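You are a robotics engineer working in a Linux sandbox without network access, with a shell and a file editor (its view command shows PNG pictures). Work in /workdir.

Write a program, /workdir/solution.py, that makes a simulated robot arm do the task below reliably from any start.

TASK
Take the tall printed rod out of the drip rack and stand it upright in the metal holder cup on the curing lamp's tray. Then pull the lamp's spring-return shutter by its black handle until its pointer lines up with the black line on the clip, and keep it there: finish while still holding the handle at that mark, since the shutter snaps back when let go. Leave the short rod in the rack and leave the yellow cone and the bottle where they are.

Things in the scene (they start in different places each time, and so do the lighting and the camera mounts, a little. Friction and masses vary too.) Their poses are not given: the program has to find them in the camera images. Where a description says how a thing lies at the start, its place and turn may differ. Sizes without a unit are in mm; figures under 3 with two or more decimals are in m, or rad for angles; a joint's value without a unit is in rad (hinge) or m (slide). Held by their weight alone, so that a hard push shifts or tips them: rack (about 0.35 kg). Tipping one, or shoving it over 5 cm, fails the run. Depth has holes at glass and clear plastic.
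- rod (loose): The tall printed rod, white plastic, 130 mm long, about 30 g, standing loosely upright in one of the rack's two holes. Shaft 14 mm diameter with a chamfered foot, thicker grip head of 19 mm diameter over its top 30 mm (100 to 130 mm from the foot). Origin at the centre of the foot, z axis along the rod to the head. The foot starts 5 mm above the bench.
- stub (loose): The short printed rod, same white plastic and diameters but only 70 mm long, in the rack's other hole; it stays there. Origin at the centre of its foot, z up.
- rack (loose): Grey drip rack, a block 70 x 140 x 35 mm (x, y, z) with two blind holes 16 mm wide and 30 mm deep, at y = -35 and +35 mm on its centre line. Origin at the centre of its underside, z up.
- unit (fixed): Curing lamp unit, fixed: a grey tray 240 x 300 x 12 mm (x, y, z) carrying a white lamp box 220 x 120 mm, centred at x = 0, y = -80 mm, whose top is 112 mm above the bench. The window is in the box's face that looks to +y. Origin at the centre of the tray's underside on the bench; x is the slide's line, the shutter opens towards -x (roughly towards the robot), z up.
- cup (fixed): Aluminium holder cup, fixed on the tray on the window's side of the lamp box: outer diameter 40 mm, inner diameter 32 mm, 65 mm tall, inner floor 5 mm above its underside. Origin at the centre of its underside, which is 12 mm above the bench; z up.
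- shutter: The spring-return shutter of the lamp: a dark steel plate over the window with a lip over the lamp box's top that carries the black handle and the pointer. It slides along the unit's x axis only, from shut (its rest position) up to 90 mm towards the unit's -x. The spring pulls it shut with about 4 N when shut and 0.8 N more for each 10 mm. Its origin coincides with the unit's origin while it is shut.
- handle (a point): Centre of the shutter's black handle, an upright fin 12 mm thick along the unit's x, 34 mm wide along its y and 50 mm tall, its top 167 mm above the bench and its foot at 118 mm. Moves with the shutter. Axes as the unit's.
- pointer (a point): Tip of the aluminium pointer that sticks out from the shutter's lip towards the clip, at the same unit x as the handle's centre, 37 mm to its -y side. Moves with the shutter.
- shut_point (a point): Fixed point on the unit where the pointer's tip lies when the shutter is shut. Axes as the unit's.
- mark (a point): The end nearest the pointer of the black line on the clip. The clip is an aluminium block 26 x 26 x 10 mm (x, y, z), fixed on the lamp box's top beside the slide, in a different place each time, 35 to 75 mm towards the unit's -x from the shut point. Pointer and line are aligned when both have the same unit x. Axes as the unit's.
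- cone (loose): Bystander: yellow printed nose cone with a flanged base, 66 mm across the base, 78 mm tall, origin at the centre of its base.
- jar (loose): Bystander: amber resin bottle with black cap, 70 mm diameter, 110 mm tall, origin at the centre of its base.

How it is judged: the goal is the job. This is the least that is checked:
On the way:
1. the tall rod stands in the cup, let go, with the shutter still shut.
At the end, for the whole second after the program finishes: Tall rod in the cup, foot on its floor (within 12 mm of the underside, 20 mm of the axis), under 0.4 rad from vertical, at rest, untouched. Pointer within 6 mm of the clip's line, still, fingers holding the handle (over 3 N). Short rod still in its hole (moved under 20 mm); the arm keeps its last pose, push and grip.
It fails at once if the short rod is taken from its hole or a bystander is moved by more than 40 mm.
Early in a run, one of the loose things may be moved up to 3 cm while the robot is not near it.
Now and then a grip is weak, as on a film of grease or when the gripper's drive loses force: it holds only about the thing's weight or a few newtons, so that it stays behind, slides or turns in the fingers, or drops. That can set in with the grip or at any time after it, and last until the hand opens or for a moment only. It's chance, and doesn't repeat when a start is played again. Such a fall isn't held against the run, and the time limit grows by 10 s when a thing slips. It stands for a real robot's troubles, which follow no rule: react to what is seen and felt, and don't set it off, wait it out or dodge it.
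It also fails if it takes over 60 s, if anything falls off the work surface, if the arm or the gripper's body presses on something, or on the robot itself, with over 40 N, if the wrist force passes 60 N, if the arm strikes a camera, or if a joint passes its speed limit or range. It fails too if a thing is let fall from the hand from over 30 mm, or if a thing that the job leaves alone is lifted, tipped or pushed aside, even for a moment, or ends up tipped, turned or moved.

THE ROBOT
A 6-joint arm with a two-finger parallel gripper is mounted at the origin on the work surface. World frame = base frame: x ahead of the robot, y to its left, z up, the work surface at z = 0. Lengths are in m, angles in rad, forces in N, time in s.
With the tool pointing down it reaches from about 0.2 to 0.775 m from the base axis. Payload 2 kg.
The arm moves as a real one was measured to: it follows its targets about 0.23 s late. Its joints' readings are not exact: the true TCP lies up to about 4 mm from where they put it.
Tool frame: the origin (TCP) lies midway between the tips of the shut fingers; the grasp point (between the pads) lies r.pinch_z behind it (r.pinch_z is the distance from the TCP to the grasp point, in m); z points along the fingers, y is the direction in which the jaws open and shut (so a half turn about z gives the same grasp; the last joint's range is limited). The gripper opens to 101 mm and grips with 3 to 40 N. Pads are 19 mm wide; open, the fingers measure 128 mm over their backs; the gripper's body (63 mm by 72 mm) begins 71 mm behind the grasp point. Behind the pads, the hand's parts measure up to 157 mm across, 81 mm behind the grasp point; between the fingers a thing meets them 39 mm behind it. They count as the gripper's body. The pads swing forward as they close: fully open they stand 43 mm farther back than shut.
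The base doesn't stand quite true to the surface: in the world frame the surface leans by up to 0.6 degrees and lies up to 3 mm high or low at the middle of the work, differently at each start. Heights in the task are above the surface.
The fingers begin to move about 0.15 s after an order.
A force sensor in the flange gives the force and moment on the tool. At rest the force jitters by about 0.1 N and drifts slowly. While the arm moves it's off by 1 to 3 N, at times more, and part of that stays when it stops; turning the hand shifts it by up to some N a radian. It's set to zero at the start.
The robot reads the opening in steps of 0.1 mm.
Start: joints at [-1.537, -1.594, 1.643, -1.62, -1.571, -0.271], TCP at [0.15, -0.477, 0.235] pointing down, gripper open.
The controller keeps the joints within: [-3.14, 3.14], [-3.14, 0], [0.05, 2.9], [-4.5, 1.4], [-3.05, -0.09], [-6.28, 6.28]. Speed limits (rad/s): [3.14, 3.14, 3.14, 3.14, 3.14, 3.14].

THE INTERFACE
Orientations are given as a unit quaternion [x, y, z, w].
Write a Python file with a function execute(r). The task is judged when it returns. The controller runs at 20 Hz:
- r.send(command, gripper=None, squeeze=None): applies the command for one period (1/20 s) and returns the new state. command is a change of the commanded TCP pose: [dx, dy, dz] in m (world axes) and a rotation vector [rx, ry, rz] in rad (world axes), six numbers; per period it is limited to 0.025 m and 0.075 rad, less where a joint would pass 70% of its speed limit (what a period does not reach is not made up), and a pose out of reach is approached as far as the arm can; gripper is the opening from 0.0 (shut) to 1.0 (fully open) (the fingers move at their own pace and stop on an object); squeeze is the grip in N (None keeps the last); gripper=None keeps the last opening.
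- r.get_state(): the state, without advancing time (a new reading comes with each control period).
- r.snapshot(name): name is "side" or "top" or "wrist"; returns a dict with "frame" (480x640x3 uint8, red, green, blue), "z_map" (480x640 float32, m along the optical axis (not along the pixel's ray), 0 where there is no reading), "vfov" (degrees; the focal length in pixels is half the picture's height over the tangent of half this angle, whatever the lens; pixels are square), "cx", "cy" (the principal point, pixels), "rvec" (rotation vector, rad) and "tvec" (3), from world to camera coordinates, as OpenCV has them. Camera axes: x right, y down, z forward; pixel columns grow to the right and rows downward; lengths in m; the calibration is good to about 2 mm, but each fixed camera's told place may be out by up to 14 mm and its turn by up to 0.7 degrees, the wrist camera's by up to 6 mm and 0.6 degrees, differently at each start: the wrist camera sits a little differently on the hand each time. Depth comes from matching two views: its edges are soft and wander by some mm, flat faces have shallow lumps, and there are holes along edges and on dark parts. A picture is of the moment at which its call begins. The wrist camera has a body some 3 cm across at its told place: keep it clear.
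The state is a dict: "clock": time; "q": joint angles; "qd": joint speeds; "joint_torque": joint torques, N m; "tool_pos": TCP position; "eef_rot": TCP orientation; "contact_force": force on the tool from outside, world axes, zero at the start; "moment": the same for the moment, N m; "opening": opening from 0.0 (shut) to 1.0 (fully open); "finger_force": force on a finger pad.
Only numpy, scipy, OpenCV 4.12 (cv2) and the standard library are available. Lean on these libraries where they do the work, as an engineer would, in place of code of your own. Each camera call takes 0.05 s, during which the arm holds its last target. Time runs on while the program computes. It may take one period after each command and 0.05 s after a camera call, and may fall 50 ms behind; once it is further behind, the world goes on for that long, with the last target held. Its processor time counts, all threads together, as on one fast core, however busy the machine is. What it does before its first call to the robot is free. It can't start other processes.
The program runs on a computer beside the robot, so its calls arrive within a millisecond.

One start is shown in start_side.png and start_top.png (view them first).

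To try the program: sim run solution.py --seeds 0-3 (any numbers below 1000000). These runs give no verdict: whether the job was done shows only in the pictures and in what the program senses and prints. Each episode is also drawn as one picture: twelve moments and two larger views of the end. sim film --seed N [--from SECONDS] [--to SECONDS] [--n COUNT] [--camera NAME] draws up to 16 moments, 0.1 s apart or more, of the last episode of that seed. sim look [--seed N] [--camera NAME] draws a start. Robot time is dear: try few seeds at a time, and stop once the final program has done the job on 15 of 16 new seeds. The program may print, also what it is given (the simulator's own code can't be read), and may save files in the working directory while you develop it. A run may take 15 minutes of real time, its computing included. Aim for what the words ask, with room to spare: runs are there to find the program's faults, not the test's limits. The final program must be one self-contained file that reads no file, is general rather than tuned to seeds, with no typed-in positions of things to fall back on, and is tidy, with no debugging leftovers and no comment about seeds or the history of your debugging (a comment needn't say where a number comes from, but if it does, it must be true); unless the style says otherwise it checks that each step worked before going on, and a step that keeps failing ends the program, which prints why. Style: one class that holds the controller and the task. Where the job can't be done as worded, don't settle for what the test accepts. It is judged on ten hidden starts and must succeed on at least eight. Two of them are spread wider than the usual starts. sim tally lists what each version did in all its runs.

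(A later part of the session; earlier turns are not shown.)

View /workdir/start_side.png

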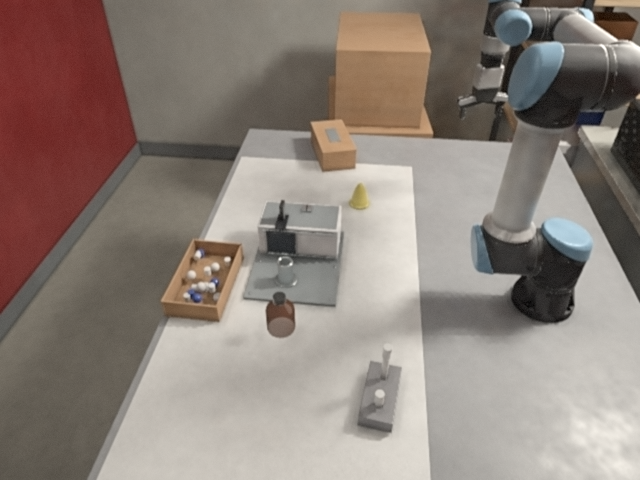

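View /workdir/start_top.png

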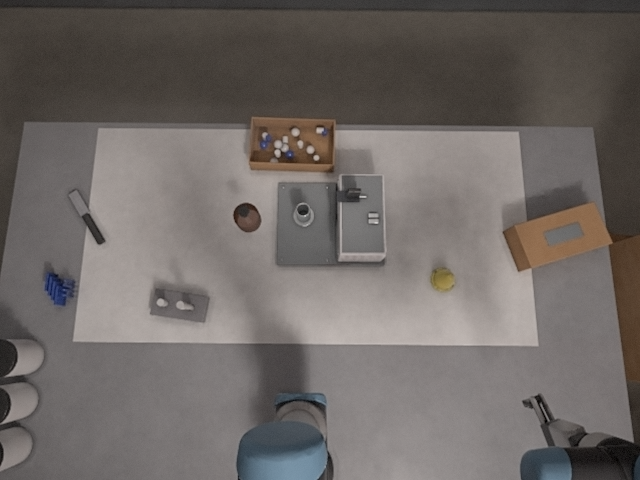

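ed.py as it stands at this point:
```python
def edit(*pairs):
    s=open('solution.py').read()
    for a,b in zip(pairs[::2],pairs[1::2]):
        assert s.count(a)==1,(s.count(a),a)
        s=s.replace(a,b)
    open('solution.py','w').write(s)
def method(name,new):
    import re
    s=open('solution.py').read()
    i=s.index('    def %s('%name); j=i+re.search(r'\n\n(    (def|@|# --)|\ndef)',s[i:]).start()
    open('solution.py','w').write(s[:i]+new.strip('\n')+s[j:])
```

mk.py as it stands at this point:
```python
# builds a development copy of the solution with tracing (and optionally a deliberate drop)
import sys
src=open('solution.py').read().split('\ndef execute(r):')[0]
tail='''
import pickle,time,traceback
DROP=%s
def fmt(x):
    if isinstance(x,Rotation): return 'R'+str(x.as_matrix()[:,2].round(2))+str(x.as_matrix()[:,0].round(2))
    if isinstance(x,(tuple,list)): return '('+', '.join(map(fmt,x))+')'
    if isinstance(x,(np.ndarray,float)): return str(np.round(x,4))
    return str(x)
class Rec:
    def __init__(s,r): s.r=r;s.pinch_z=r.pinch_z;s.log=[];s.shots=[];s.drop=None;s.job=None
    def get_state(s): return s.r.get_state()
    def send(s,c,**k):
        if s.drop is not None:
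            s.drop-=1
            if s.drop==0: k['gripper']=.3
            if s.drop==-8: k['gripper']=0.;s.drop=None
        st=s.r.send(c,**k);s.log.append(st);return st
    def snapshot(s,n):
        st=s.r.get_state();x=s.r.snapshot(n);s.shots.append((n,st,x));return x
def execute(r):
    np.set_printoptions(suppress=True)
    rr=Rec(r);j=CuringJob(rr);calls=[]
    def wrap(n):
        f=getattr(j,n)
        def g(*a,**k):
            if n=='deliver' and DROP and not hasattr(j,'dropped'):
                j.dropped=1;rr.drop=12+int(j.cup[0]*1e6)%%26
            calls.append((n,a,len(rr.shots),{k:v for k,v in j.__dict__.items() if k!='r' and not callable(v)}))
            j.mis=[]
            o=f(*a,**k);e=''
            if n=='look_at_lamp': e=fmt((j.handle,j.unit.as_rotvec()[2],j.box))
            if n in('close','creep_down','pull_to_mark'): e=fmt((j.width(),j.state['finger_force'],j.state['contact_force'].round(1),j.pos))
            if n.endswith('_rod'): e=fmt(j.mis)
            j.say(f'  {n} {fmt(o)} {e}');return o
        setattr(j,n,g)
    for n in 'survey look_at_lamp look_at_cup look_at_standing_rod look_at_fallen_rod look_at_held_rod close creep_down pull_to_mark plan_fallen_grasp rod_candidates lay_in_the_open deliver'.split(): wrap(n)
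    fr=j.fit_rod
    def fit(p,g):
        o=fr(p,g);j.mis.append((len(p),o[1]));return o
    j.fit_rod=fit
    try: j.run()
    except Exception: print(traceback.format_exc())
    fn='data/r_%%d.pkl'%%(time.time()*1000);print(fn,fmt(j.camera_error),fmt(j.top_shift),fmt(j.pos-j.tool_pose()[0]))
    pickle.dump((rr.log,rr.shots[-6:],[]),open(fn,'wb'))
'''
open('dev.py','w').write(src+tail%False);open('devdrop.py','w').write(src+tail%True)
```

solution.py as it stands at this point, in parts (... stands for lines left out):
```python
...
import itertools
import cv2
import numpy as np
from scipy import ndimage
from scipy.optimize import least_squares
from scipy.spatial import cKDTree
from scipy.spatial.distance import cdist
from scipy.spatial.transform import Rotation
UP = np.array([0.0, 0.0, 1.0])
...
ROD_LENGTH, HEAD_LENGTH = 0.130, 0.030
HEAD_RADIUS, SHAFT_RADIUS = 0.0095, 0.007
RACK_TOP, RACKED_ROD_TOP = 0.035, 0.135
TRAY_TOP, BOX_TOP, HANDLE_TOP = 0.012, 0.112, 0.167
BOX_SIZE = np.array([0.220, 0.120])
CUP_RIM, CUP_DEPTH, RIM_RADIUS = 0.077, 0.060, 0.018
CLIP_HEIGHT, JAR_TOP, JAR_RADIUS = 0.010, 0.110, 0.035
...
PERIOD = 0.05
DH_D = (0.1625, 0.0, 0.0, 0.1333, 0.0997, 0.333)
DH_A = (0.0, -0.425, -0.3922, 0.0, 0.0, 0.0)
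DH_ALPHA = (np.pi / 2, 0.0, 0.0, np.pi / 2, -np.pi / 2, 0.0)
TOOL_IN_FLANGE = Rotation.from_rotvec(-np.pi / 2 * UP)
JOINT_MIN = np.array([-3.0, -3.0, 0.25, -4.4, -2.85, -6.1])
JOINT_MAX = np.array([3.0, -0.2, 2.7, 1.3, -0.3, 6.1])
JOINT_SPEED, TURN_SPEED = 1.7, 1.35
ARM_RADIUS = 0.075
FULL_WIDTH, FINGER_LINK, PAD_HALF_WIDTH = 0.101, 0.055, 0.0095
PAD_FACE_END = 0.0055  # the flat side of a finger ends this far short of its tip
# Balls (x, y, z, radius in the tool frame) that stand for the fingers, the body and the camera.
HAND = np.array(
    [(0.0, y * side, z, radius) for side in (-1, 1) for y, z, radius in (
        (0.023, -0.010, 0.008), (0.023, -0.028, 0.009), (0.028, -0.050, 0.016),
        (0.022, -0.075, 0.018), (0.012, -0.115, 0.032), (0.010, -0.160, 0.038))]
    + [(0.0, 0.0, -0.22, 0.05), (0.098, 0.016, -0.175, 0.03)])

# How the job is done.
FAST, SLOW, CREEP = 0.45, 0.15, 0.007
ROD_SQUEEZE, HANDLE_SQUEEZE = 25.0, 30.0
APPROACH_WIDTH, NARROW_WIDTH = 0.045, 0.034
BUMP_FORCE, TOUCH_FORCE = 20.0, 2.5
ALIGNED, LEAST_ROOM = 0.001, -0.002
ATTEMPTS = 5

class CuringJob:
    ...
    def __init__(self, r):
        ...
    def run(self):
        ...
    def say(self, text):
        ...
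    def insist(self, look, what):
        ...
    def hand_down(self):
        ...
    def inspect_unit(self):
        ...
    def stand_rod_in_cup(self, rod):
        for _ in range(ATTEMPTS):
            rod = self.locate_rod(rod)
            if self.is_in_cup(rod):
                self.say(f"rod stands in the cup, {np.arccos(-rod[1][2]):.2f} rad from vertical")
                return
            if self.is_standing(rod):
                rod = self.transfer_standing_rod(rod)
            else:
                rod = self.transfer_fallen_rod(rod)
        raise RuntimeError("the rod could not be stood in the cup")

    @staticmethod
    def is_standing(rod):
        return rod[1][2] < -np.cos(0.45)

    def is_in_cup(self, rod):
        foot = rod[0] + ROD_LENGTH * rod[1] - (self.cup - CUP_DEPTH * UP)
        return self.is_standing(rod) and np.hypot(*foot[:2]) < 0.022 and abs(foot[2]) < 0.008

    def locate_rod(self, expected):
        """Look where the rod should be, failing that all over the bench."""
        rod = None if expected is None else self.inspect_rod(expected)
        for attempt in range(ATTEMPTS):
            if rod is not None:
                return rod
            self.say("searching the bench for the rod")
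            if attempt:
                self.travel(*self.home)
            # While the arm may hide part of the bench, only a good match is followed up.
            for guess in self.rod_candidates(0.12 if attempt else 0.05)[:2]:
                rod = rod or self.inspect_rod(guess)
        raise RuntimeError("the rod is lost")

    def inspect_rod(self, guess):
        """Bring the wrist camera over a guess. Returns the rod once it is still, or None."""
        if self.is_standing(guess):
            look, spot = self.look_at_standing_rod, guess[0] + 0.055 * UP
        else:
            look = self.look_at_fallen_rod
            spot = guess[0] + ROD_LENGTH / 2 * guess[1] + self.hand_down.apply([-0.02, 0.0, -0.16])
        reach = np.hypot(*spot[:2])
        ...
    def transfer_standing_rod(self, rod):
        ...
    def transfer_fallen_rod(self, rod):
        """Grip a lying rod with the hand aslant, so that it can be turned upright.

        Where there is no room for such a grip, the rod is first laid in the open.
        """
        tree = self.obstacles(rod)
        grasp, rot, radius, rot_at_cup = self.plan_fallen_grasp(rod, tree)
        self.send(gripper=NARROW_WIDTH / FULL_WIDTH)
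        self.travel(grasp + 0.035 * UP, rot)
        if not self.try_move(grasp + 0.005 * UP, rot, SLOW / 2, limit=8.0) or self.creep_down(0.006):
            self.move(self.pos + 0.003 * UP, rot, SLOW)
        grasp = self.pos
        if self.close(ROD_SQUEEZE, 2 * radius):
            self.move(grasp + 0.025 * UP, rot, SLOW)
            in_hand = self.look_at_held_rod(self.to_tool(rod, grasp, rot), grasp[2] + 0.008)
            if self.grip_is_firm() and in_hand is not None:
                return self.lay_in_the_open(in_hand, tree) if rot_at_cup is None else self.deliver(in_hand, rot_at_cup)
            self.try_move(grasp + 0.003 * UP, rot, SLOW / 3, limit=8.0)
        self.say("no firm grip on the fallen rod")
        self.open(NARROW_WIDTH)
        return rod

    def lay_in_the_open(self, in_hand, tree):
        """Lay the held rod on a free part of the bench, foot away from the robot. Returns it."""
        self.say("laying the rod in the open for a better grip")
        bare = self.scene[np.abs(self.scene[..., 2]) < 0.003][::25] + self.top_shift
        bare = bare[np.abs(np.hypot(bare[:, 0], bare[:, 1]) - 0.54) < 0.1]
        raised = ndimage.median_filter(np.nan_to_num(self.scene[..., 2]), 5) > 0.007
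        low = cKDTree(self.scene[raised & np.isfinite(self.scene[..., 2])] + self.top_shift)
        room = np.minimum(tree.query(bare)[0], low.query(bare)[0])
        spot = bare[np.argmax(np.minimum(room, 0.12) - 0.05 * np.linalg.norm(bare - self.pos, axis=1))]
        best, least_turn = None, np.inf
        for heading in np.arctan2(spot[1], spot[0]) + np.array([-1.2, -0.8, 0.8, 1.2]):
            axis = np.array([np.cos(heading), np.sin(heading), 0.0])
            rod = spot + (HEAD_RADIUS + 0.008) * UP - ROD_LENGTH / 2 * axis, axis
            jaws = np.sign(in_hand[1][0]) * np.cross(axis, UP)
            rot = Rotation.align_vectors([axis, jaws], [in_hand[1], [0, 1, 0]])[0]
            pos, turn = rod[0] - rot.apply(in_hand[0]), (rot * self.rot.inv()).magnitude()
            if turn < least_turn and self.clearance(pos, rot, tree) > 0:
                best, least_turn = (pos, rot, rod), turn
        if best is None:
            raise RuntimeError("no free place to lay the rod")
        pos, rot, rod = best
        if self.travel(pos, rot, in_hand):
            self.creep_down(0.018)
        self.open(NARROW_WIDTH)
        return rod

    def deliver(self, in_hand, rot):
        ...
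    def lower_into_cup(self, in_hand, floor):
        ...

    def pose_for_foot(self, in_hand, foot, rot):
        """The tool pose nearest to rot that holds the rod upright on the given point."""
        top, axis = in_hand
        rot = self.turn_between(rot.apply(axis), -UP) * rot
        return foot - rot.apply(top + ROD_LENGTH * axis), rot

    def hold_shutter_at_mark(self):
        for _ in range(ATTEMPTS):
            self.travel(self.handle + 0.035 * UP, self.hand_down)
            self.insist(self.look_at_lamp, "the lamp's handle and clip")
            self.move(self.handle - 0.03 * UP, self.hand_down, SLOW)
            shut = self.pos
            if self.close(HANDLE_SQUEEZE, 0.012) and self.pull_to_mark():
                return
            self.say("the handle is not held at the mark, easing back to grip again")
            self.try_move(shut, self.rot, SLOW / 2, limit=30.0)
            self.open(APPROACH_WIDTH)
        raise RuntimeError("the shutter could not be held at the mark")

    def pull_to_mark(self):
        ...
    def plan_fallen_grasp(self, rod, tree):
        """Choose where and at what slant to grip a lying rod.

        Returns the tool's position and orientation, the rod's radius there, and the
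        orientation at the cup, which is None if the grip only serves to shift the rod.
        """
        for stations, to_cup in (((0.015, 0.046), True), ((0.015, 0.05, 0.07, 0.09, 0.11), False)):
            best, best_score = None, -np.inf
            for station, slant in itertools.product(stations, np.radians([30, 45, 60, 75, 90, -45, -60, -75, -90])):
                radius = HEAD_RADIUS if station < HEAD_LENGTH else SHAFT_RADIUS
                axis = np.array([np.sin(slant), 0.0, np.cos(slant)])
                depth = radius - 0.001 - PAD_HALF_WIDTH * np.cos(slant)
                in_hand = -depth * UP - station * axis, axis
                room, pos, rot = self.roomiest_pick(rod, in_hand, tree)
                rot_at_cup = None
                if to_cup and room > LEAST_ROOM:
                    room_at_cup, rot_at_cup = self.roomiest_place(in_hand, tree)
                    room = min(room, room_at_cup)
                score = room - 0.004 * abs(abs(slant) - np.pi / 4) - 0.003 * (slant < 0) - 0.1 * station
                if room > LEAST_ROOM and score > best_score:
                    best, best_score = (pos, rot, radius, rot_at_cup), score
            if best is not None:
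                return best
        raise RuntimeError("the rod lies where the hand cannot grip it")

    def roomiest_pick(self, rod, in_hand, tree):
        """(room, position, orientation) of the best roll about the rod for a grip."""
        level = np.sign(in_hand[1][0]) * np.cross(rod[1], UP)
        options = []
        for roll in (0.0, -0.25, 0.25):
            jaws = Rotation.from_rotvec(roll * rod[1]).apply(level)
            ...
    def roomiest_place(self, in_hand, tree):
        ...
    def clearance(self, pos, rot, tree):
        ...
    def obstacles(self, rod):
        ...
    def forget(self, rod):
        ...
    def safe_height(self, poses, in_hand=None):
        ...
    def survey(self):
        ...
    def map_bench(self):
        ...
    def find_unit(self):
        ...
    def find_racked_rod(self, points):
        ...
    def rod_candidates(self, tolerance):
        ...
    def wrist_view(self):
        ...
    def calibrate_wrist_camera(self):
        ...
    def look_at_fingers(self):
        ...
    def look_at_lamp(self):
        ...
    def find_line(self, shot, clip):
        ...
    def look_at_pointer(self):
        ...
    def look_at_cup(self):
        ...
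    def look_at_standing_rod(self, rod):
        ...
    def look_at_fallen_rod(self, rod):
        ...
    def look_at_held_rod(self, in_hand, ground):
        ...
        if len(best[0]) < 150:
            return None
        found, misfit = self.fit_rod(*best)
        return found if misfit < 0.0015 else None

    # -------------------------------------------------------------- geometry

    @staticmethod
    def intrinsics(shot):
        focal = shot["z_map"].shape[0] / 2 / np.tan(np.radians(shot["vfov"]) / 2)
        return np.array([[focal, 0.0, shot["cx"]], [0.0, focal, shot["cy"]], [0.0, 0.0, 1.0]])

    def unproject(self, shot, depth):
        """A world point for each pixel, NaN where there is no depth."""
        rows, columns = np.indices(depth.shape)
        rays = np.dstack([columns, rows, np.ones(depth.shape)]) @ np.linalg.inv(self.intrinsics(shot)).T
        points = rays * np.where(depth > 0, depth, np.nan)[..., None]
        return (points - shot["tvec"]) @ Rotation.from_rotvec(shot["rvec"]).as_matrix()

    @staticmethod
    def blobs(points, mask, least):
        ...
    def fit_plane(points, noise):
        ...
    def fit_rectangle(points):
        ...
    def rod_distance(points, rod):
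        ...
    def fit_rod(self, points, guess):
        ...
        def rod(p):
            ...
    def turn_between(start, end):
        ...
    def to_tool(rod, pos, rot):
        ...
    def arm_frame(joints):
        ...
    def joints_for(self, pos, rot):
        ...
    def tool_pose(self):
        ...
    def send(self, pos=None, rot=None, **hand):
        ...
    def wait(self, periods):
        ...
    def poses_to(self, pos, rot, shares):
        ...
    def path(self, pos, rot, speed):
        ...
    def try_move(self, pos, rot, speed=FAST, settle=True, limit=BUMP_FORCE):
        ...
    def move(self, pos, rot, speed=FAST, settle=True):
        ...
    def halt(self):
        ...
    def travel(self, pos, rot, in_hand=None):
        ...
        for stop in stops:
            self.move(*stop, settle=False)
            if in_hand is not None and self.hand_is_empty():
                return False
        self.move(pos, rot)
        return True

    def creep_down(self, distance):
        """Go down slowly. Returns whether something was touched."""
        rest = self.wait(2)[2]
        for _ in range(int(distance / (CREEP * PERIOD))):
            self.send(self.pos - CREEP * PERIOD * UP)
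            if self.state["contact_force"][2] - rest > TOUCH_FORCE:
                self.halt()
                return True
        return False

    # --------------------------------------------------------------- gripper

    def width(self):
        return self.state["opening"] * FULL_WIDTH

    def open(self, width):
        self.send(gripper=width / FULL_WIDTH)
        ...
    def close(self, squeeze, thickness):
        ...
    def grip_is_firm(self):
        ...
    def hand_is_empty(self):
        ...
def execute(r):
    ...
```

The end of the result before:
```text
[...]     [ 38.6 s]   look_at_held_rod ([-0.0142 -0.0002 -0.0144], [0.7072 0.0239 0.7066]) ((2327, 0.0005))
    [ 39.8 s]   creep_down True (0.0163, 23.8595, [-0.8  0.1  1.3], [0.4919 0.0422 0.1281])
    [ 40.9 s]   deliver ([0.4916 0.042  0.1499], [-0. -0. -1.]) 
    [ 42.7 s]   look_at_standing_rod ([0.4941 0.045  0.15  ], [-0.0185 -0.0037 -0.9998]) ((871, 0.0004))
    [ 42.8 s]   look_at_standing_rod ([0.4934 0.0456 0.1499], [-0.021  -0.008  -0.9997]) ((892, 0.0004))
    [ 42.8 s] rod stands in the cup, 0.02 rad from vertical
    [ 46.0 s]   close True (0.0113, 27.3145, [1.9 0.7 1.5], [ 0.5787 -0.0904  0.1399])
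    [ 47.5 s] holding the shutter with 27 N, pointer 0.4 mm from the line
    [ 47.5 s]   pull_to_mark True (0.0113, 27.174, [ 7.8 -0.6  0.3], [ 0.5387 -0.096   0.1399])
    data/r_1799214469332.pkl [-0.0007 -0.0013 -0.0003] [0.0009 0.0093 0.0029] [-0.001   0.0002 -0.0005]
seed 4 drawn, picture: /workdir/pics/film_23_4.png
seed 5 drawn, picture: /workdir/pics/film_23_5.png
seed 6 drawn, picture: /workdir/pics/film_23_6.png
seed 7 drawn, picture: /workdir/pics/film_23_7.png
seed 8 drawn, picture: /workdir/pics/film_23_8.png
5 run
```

```bash
cd /workdir; python3 - <<'E'
from ed import *
edit('''        if not self.try_move(grasp + 0.005 * UP, rot, SLOW / 2, limit=8.0) or self.creep_down(0.006):
            self.move(self.pos + 0.003 * UP, rot, SLOW)
''','''        # The pads swing forward as they close, so feel for that much room below them.
        if self.try_move(grasp + 0.012 * UP, rot, SLOW / 2, limit=8.0):
            self.creep_down(0.012 + PAD_SWING)
        self.move(self.pos + PAD_SWING * UP, rot, SLOW)
''',
'PAD_FACE_END = 0.0055 ','PAD_SWING = 0.0035     # forward, on closing from the narrow opening on the rod\nPAD_FACE_END = 0.0055 ',
'''                room, pos, rot = self.roomiest_pick(rod, in_hand, tree)
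                rot_at_cup = None
''','''                pos, rot = self.pose_for_lying(in_hand, rod)
                room, rot_at_cup = self.clearance(pos, rot, tree), None
''',
'''            jaws = np.sign(in_hand[1][0]) * np.cross(axis, UP)
            rot = Rotation.align_vectors([axis, jaws], [in_hand[1], [0, 1, 0]])[0]
            pos, turn = rod[0] - rot.apply(in_hand[0]), (rot * self.rot.inv()).magnitude()
''','''            pos, rot = self.pose_for_lying(in_hand, rod)
            turn = (rot * self.rot.inv()).magnitude()
''',
'''    def hold_shutter_at_mark(self):''','''    @staticmethod
    def pose_for_lying(in_hand, rod):
        """The tool pose, jaws level, at which the held rod lies as given."""
        jaws = np.sign(in_hand[1][0]) * np.cross(rod[1], UP)
        rot = Rotation.align_vectors([rod[1], jaws], [in_hand[1], [0, 1, 0]])[0]
        return rod[0] - rot.apply(in_hand[0]), rot

    def hold_shutter_at_mark(self):''',
'0.45, 0.15, 0.007','0.45, 0.15, 0.009')
method('roomiest_pick','    #DROP');edit('    #DROP\n\n','')
method('creep_down','''
    def creep_down(self, distance):
        """Go down slowly. Returns whether something was touched."""
        rest = self.wait(2)[2]
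        steps = int(np.ceil(distance / (CREEP * PERIOD)))
        for step in [distance / steps] * steps + [0.0] * 6:  # the arm lags its target
            self.send(self.pos - step * UP)
            if self.state["contact_force"][2] - rest > TOUCH_FORCE:
                self.halt()
                return True
        return False
''')
method('locate_rod','''
    def locate_rod(self, expected):
        """Look where the rod should be, failing that all over the bench."""
        rod = None if expected is None else self.inspect_rod(expected)
        if rod is not None:
            return rod
        self.say("searching the bench for the rod")
        for attempt in range(ATTEMPTS):
            if attempt:
                self.travel(*self.home)
            # While the arm may hide part of the bench, only a good match is followed up.
            for guess in self.rod_candidates(0.12 if attempt else 0.05)[:2]:
                rod = self.inspect_rod(guess)
                if rod is not None:
                    return rod
        raise RuntimeError("the rod is lost")
''')
E
python3 mk.py
python3 - <<'E'
s=open('/workdir/devdrop.py').read()
s=s.replace("            best, best_score = None, -np.inf\n","            best, best_score = None, -np.inf\n            if to_cup and not hasattr(self,'once'): self.once=1; continue\n            if not to_cup: stations=stations[2:]\n")
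open('/workdir/devlay.py','w').write(s)
E
F='look_at_lamp\|look_at_cup\|survey\|look_at_standing\|drawn\|pull_to\|data/'
sim run devdrop.py --seeds 5,9,10 | cut -c1-200 | grep -v "$F"; sim run devlay.py --seeds 7,11 | cut -c1-200 | grep -v "$F"
```

```text
seed 5: ran (52.58 s, 0.28 s of it while the program computed)
  peaks (forces smoothed over 0.04 s; joint_speed as a share of its limit): {'wrist_N': 11.68, 'joint_speed': 0.45}
  printed:
    [  8.2 s]   close True (0.0172, 22.1185, [-0.1  0.1  3.9], [0.4422 0.327  0.1095])
    [  9.1 s]   look_at_held_rod ([-0.0002 -0.0001 -0.0296], [ 0.0045 -0.0016  1.    ]) ((1970, 0.0004))
    [ 11.6 s] the rod slipped out of the fingers
    [ 12.2 s]   deliver ([0.4792 0.1026 0.1495], [-0. -0. -1.]) 
    [ 13.2 s] searching the bench for the rod
    [ 13.4 s]   rod_candidates () 
    [ 16.6 s]   rod_candidates (([0.6171 0.2083 0.0151], [-0.6904  0.7225 -0.0377]), ([0.3214 0.7104 0.1071], [ 0.0861  0.5353 -0.8403])) 
    [ 20.3 s]   look_at_fallen_rod ([0.612  0.2135 0.013 ], [-0.6881  0.7253 -0.0198]) ((2243, 0.0005), (2243, 0.0008))
    [ 20.5 s]   look_at_fallen_rod ([0.612  0.2136 0.013 ], [-0.6877  0.7257 -0.0193]) ((2204, 0.0006), (2204, 0.0008))
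    [ 20.6 s]   plan_fallen_grasp ([0.5797 0.2476 0.0086], R[-0.17  0.17 -0.97][-0.67  0.7   0.24], 0.007, R[-0.93  0.27 -0.26][ 0.25 -0.07 -0.97]) 
    [ 27.7 s]   creep_down False (0.034, 0.0, [ 2.9 -4.2 -0.2], [0.5797 0.2476 0.0051])
    [ 28.7 s]   close True (0.0119, 22.7957, [ 2.6 -4.4  1.4], [0.5797 0.2476 0.0086])
    [ 29.6 s]   look_at_held_rod ([-0.0448 -0.0001 -0.0149], [ 0.9651 -0.0012  0.262 ]) ((5150, 0.0005))
    [ 35.7 s]   look_at_held_rod ([-0.0436 -0.0004 -0.0165], [0.9408 0.005  0.339 ]) ((4764, 0.0005))
    [ 36.7 s]   look_at_held_rod ([-0.0434 -0.0002 -0.0165], [0.9409 0.002  0.3387]) ((4800, 0.0005))
    [ 38.2 s]   look_at_held_rod ([-0.0434 -0.0002 -0.0165], [0.9408 0.0019 0.339 ]) ((3440, 0.0005))
    [ 39.3 s]   look_at_held_rod ([-0.0437 -0.0004 -0.0165], [0.9417 0.003  0.3364]) ((2329, 0.0006))
    [ 40.9 s]   creep_down True (0.0111, 27.6147, [ 3.5 -3.2  3.3], [0.4783 0.1028 0.0977])
    [ 42.4 s]   deliver ([0.4792 0.1026 0.1495], [-0. -0. -1.]) 
    [ 45.5 s] rod stands in the cup, 0.02 rad from vertical
    [ 48.7 s]   close True (0.0113, 27.4815, [ 1.6 -0.1  1.9], [ 0.5331 -0.0615  0.1384])
    [ 51.3 s] holding the shutter with 27 N, pointer 0.1 mm from the line
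seed 9: ran (50.53 s, 0.33 s of it while the program computed)
  peaks (forces smoothed over 0.04 s; joint_speed as a share of its limit): {'wrist_N': 13.46, 'joint_speed': 0.43}
  printed:
    [  9.0 s]   close True (0.0172, 22.4187, [-0.1 -0.3  2.1], [0.4653 0.422  0.1058])
    [  9.8 s]   look_at_held_rod ([-0.0002 -0.     -0.0294], [ 0.0033 -0.0058  1.    ]) ((2081, 0.0003))
    [ 13.0 s] the rod slipped out of the fingers
    [ 13.7 s]   deliver ([ 0.4808 -0.0161  0.15  ], [-0. -0. -1.]) 
    [ 14.8 s] searching the bench for the rod
    [ 14.9 s]   rod_candidates () 
    [ 17.8 s]   rod_candidates (([0.4354 0.0644 0.0163], [ 0.1511  0.988  -0.0336])) 
    [ 20.9 s]   look_at_fallen_rod ([0.4328 0.0681 0.0135], [ 0.1628  0.986  -0.0352]) ((2226, 0.0006), (2226, 0.0009))
    [ 21.1 s]   look_at_fallen_rod ([0.4329 0.0684 0.0135], [ 0.1615  0.9863 -0.0345]) ((2199, 0.0006), (2199, 0.0009))
    [ 21.3 s]   plan_fallen_grasp ([0.4356 0.0844 0.0117], R[ 0.11  0.67 -0.73][0.12 0.72 0.68], 0.0095, R[-0.1   0.7  -0.71][ 0.1  -0.7  -0.71]) 
    [ 29.4 s]   creep_down False (0.034, 0.0, [-4.   0.9  0.6], [0.4356 0.0844 0.0082])
    [ 30.4 s]   close True (0.0159, 23.2722, [-3.9  1.2  1.5], [0.4356 0.0844 0.0117])
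    [ 31.4 s]   look_at_held_rod ([-0.0149 -0.0001 -0.0126], [ 0.7029 -0.0044  0.7113]) ((4075, 0.0005))
    [ 36.8 s]   look_at_held_rod ([-0.0147 -0.0001 -0.0124], [ 0.7146 -0.0057  0.6995]) ((3931, 0.0005))
    [ 38.6 s]   look_at_held_rod ([-0.0149  0.0001 -0.0126], [ 0.7145 -0.0079  0.6996]) ((3193, 0.0004))
    [ 39.7 s]   look_at_held_rod ([-0.0149  0.     -0.0125], [ 0.7154 -0.0058  0.6987]) ((2463, 0.0005))
    [ 41.0 s]   creep_down True (0.0159, 23.5628, [-0.7 -0.7  4.4], [ 0.481  -0.0174  0.1282])
    [ 42.1 s]   deliver ([ 0.4808 -0.0161  0.15  ], [-0. -0. -1.]) 
    [ 44.0 s] rod stands in the cup, 0.00 rad from vertical
    [ 47.1 s]   close True (0.0113, 27.3174, [ 0.4 -0.3  1.7], [ 0.5727 -0.1461  0.1396])
    [ 49.2 s] holding the shutter with 27 N, pointer 0.1 mm from the line
seed 10: ran (50.55 s, 0.3 s of it while the program computed)
  peaks (forces smoothed over 0.04 s; joint_speed as a share of its limit): {'wrist_N': 9.11, 'joint_speed': 0.45}
  printed:
    [  8.5 s]   close True (0.0172, 21.6411, [-0.4  0.4  2.6], [0.5515 0.2384 0.1101])
    [  9.3 s]   look_at_held_rod ([-0.0004 -0.0001 -0.0152], [ 0.0043 -0.0082  1.    ]) ((1627, 0.0003))
    [  9.3 s] no firm grip on the rod, gripping again
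    [ 14.2 s]   close True (0.0172, 21.3688, [-0.6  0.7  3.2], [0.5525 0.2383 0.11  ])
    [ 15.1 s]   look_at_held_rod ([-0.0003 -0.0004 -0.0298], [0.0027 0.0055 1.    ]) ((2000, 0.0003))
    [ 17.6 s] the rod slipped out of the fingers
    [ 18.4 s]   deliver ([ 0.6128 -0.0466  0.1502], [-0. -0. -1.]) 
    [ 19.2 s] searching the bench for the rod
    [ 19.4 s]   rod_candidates (([0.4371 0.0984 0.016 ], [ 0.7787  0.6269 -0.0258])) 
    [ 21.1 s]   look_at_fallen_rod ([0.4393 0.1015 0.0147], [ 0.7761  0.6303 -0.0192]) ((2060, 0.0006), (2060, 0.0008))
    [ 21.3 s]   look_at_fallen_rod ([0.439  0.1015 0.0146], [ 0.7762  0.6301 -0.0196]) ((2053, 0.0006), (2053, 0.0008))
    [ 21.4 s]   plan_fallen_grasp ([0.452 0.112 0.011], R[ 0.37  0.3  -0.88][0.68 0.55 0.48], 0.0095, R[ 0.81  0.3  -0.5 ][-0.47 -0.17 -0.87]) 
    [ 28.4 s]   creep_down False (0.034, 0.0, [ 2.2 -1.6 -0. ], [0.452  0.112  0.0075])
    [ 29.4 s]   close True (0.0166, 22.7365, [ 1.5 -1.6  1.4], [0.452 0.112 0.011])
    [ 30.5 s]   look_at_held_rod ([-0.0164 -0.0003 -0.0134], [ 0.8616 -0.0075  0.5075]) ((4833, 0.0005))
    [ 35.5 s]   look_at_held_rod ([-0.0162 -0.0008 -0.0132], [ 0.8635 -0.0027  0.5043]) ((4640, 0.0005))
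    [ 37.4 s]   look_at_held_rod ([-0.016  -0.0004 -0.0132], [ 0.8633 -0.006   0.5047]) ((3478, 0.0005))
    [ 38.6 s]   look_at_held_rod ([-0.016  -0.0003 -0.013 ], [ 0.8635 -0.011   0.5042]) ((2579, 0.0005))
    [ 39.8 s]   creep_down True (0.0166, 22.6153, [1.6 1.1 3.3], [ 0.6158 -0.045   0.1282])
    [ 40.9 s]   deliver ([ 0.6128 -0.0466  0.1502], [-0. -0. -1.]) 
    [ 43.7 s] rod stands in the cup, 0.00 rad from vertical
    [ 46.9 s]   close True (0.0113, 26.7448, [-4.4  1.7  4.3], [ 0.6256 -0.2067  0.1401])
    [ 49.2 s] holding the shutter with 26 N, pointer 0.1 mm from the line
3 run
seed 7: ran (64.5 s, 0.4 s of it while the program computed)
  peaks (forces smoothed over 0.04 s; joint_speed as a share of its limit): {'wrist_N': 10.44, 'joint_speed': 0.43}
  printed:
    [  9.1 s]   close True (0.0172, 22.3444, [ 0.6 -1.3  2.3], [0.4676 0.3377 0.1118])
    [ 10.0 s]   look_at_held_rod ([ 0.0007 -0.0003 -0.0294], [0.0008 0.0005 1.    ]) ((2125, 0.0004))
    [ 13.2 s] the rod slipped out of the fingers
    [ 13.8 s]   deliver ([ 0.6797 -0.0685  0.151 ], [-0. -0. -1.]) 
    [ 14.8 s] searching the bench for the rod
    [ 15.0 s]   rod_candidates (([0.6358 0.0239 0.0162], [-0.4821  0.8757 -0.0262])) 
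    [ 16.4 s]   look_at_fallen_rod ([0.637  0.031  0.0147], [-0.4828  0.8755 -0.0185]) ((2165, 0.0006), (2165, 0.0008))
    [ 16.5 s]   look_at_fallen_rod ([0.6368 0.0314 0.0146], [-0.4811  0.8764 -0.0183]) ((2168, 0.0006), (2168, 0.0009))
    [ 16.6 s]   plan_fallen_grasp ([0.6033 0.0923 0.0139], R[-0.33  0.61 -0.72][-0.35  0.63  0.69], 0.007, None) 
    [ 23.4 s]   creep_down False (0.034, 0.0, [-2.8 -2.7 -0.7], [0.6033 0.0923 0.0104])
    [ 24.3 s]   close True (0.0114, 22.0658, [-2.6 -3.3  0.7], [0.6033 0.0923 0.0139])
    [ 25.3 s]   look_at_held_rod ([-0.052  -0.0005 -0.0483], [0.6987 0.0115 0.7153]) ((3663, 0.0006))
    [ 25.3 s] laying the rod in the open for a better grip
    [ 29.1 s]   creep_down True (0.0114, 22.1424, [-3.2 -1.3  2.4], [0.5695 0.1402 0.0149])
    [ 29.4 s]   lay_in_the_open ([0.5595 0.07   0.0193], [0.1383 0.9904 0.    ]) 
    [ 34.3 s]   look_at_fallen_rod ([0.5603 0.0735 0.0147], [ 0.143   0.9897 -0.0118]) ((2211, 0.0005), (2211, 0.0008))
    [ 34.5 s]   look_at_fallen_rod ([0.5601 0.0734 0.0146], [ 0.145   0.9894 -0.0107]) ((2169, 0.0006), (2169, 0.0008))
    [ 34.6 s]   plan_fallen_grasp ([0.5625 0.0895 0.0131], R[ 0.1   0.69 -0.71][0.1  0.71 0.7 ], 0.0095, R[ 0.1   0.7  -0.71][-0.1  -0.7  -0.71]) 
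    [ 42.1 s]   creep_down False (0.034, 0.0, [-3.4 -2.  -0.8], [0.5625 0.0895 0.0096])
    [ 43.1 s]   close True (0.0162, 23.7972, [-3.9 -2.  -0.2], [0.5625 0.0895 0.0131])
    [ 44.1 s]   look_at_held_rod ([-0.0151  0.0002 -0.0141], [ 0.6938 -0.0085  0.7201]) ((4032, 0.0004))
    [ 49.2 s]   look_at_held_rod ([-0.0159  0.0001 -0.015 ], [ 0.6979 -0.0057  0.7162]) ((4079, 0.0005))
    [ 51.0 s]   look_at_held_rod ([-0.0159 -0.     -0.015 ], [ 0.6983 -0.0045  0.7158]) ((3266, 0.0005))
    [ 52.2 s]   look_at_held_rod ([-0.016   0.0002 -0.015 ], [ 0.7005 -0.0041  0.7136]) ((2534, 0.0005))
    [ 53.3 s]   creep_down True (0.0162, 23.921, [-0.3 -1.9  2.6], [ 0.6795 -0.0693  0.1279])
    [ 54.5 s]   deliver ([ 0.6797 -0.0685  0.151 ], [-0. -0. -1.]) 
    [ 57.5 s] rod stands in the cup, 0.02 rad from vertical
    [ 60.6 s]   close True (0.0113, 27.2249, [-0.2 -1.   1.4], [ 0.6707 -0.2125  0.1399])
    [ 63.2 s] holding the shutter with 27 N, pointer 0.1 mm from the line
seed 11: stopped at 60.00 s: out of time (60.0 s, 0.48 s of it while the program computed)
  peaks (forces smoothed over 0.04 s; joint_speed as a share of its limit): {'wrist_N': 10.41, 'joint_speed': 0.5}
  printed:
    [  8.7 s]   close True (0.0172, 22.2161, [-0.1 -0.2  2.4], [0.4737 0.2382 0.1034])
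    [  9.4 s]   look_at_held_rod ([ 0.0006  0.     -0.0295], [-0.0064  0.0108  0.9999]) ((1995, 0.0003))
    [ 12.3 s] the rod slipped out of the fingers
    [ 13.0 s]   deliver ([ 0.6537 -0.0563  0.146 ], [-0. -0. -1.]) 
    [ 13.9 s] searching the bench for the rod
    [ 14.1 s]   rod_candidates (([0.645  0.0508 0.0148], [-0.5158  0.8558 -0.0398])) 
    [ 15.6 s]   look_at_fallen_rod ([0.6482 0.0555 0.0088], [-0.5185  0.8547 -0.0272]) ((2101, 0.0005), (2101, 0.0008))
    [ 15.8 s]   look_at_fallen_rod ([0.6479 0.0561 0.0089], [-0.5185  0.8545 -0.0304]) ((2101, 0.0005), (2101, 0.0008))
    [ 15.8 s]   plan_fallen_grasp ([0.6118 0.1155 0.0073], R[-0.36  0.59 -0.73][-0.38  0.62  0.69], 0.007, None) 
    [ 23.2 s]   creep_down False (0.034, 0.0, [1.2 0.2 0.6], [0.6118 0.1155 0.0038])
    [ 24.1 s]   close True (0.0115, 22.1954, [1.2 0.6 1.8], [0.6118 0.1155 0.0073])
    [ 25.0 s]   look_at_held_rod ([-0.0526 -0.0003 -0.0491], [0.704  0.0124 0.7101]) ((3832, 0.0006))
    [ 25.0 s] laying the rod in the open for a better grip
    [ 30.7 s]   creep_down True (0.0115, 22.3122, [1.8 0.9 3.5], [0.43   0.4757 0.0062])
    [ 31.1 s]   lay_in_the_open ([0.4617 0.4111 0.0165], [-0.4393  0.8983  0.    ]) 
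    [ 35.1 s]   look_at_fallen_rod ([0.4605 0.4136 0.0065], [-0.4403  0.8975 -0.0242]) ((2098, 0.0006), (2098, 0.0009))
    [ 35.3 s]   look_at_fallen_rod ([0.4599 0.414  0.0064], [-0.4353  0.9    -0.0216]) ((2135, 0.0005), (2135, 0.0009))
    [ 35.5 s]   plan_fallen_grasp ([0.4528 0.4286 0.0048], R[-0.3   0.62 -0.72][-0.31  0.65  0.69], 0.0095, R[ 0.17  0.69 -0.71][-0.17 -0.69 -0.71]) 
    [ 42.3 s]   creep_down False (0.034, 0.0, [1.  0.4 0.5], [0.4528 0.4286 0.0013])
    [ 43.2 s]   close True (0.0163, 23.4787, [1.1 0.4 1. ], [0.4528 0.4286 0.0048])
    [ 44.2 s]   look_at_held_rod ([-0.0146  0.0003 -0.0147], [0.6964 0.0046 0.7177]) ((3816, 0.0005))
    [ 48.9 s]   look_at_held_rod ([-0.015   0.0005 -0.0153], [0.7    0.0033 0.7141]) ((3784, 0.0004))
    [ 50.7 s]   look_at_held_rod ([-0.0149  0.0003 -0.0152], [0.701  0.0056 0.7132]) ((3050, 0.0005))
    [ 51.9 s]   look_at_held_rod ([-0.0152  0.0001 -0.0154], [0.7006 0.012  0.7134]) ((2349, 0.0005))
    [ 52.9 s]   creep_down True (0.0163, 23.6596, [-1.7 -1.5  1.8], [ 0.6543 -0.0563  0.1243])
    [ 54.0 s]   deliver ([ 0.6537 -0.0563  0.146 ], [-0. -0. -1.]) 
    [ 55.9 s] rod stands in the cup, 0.02 rad from vertical
    [ 59.1 s]   close True (0.0113, 27.7845, [ 2.9 -0.7  1.9], [ 0.6183 -0.1988  0.137 ])
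2 run
```

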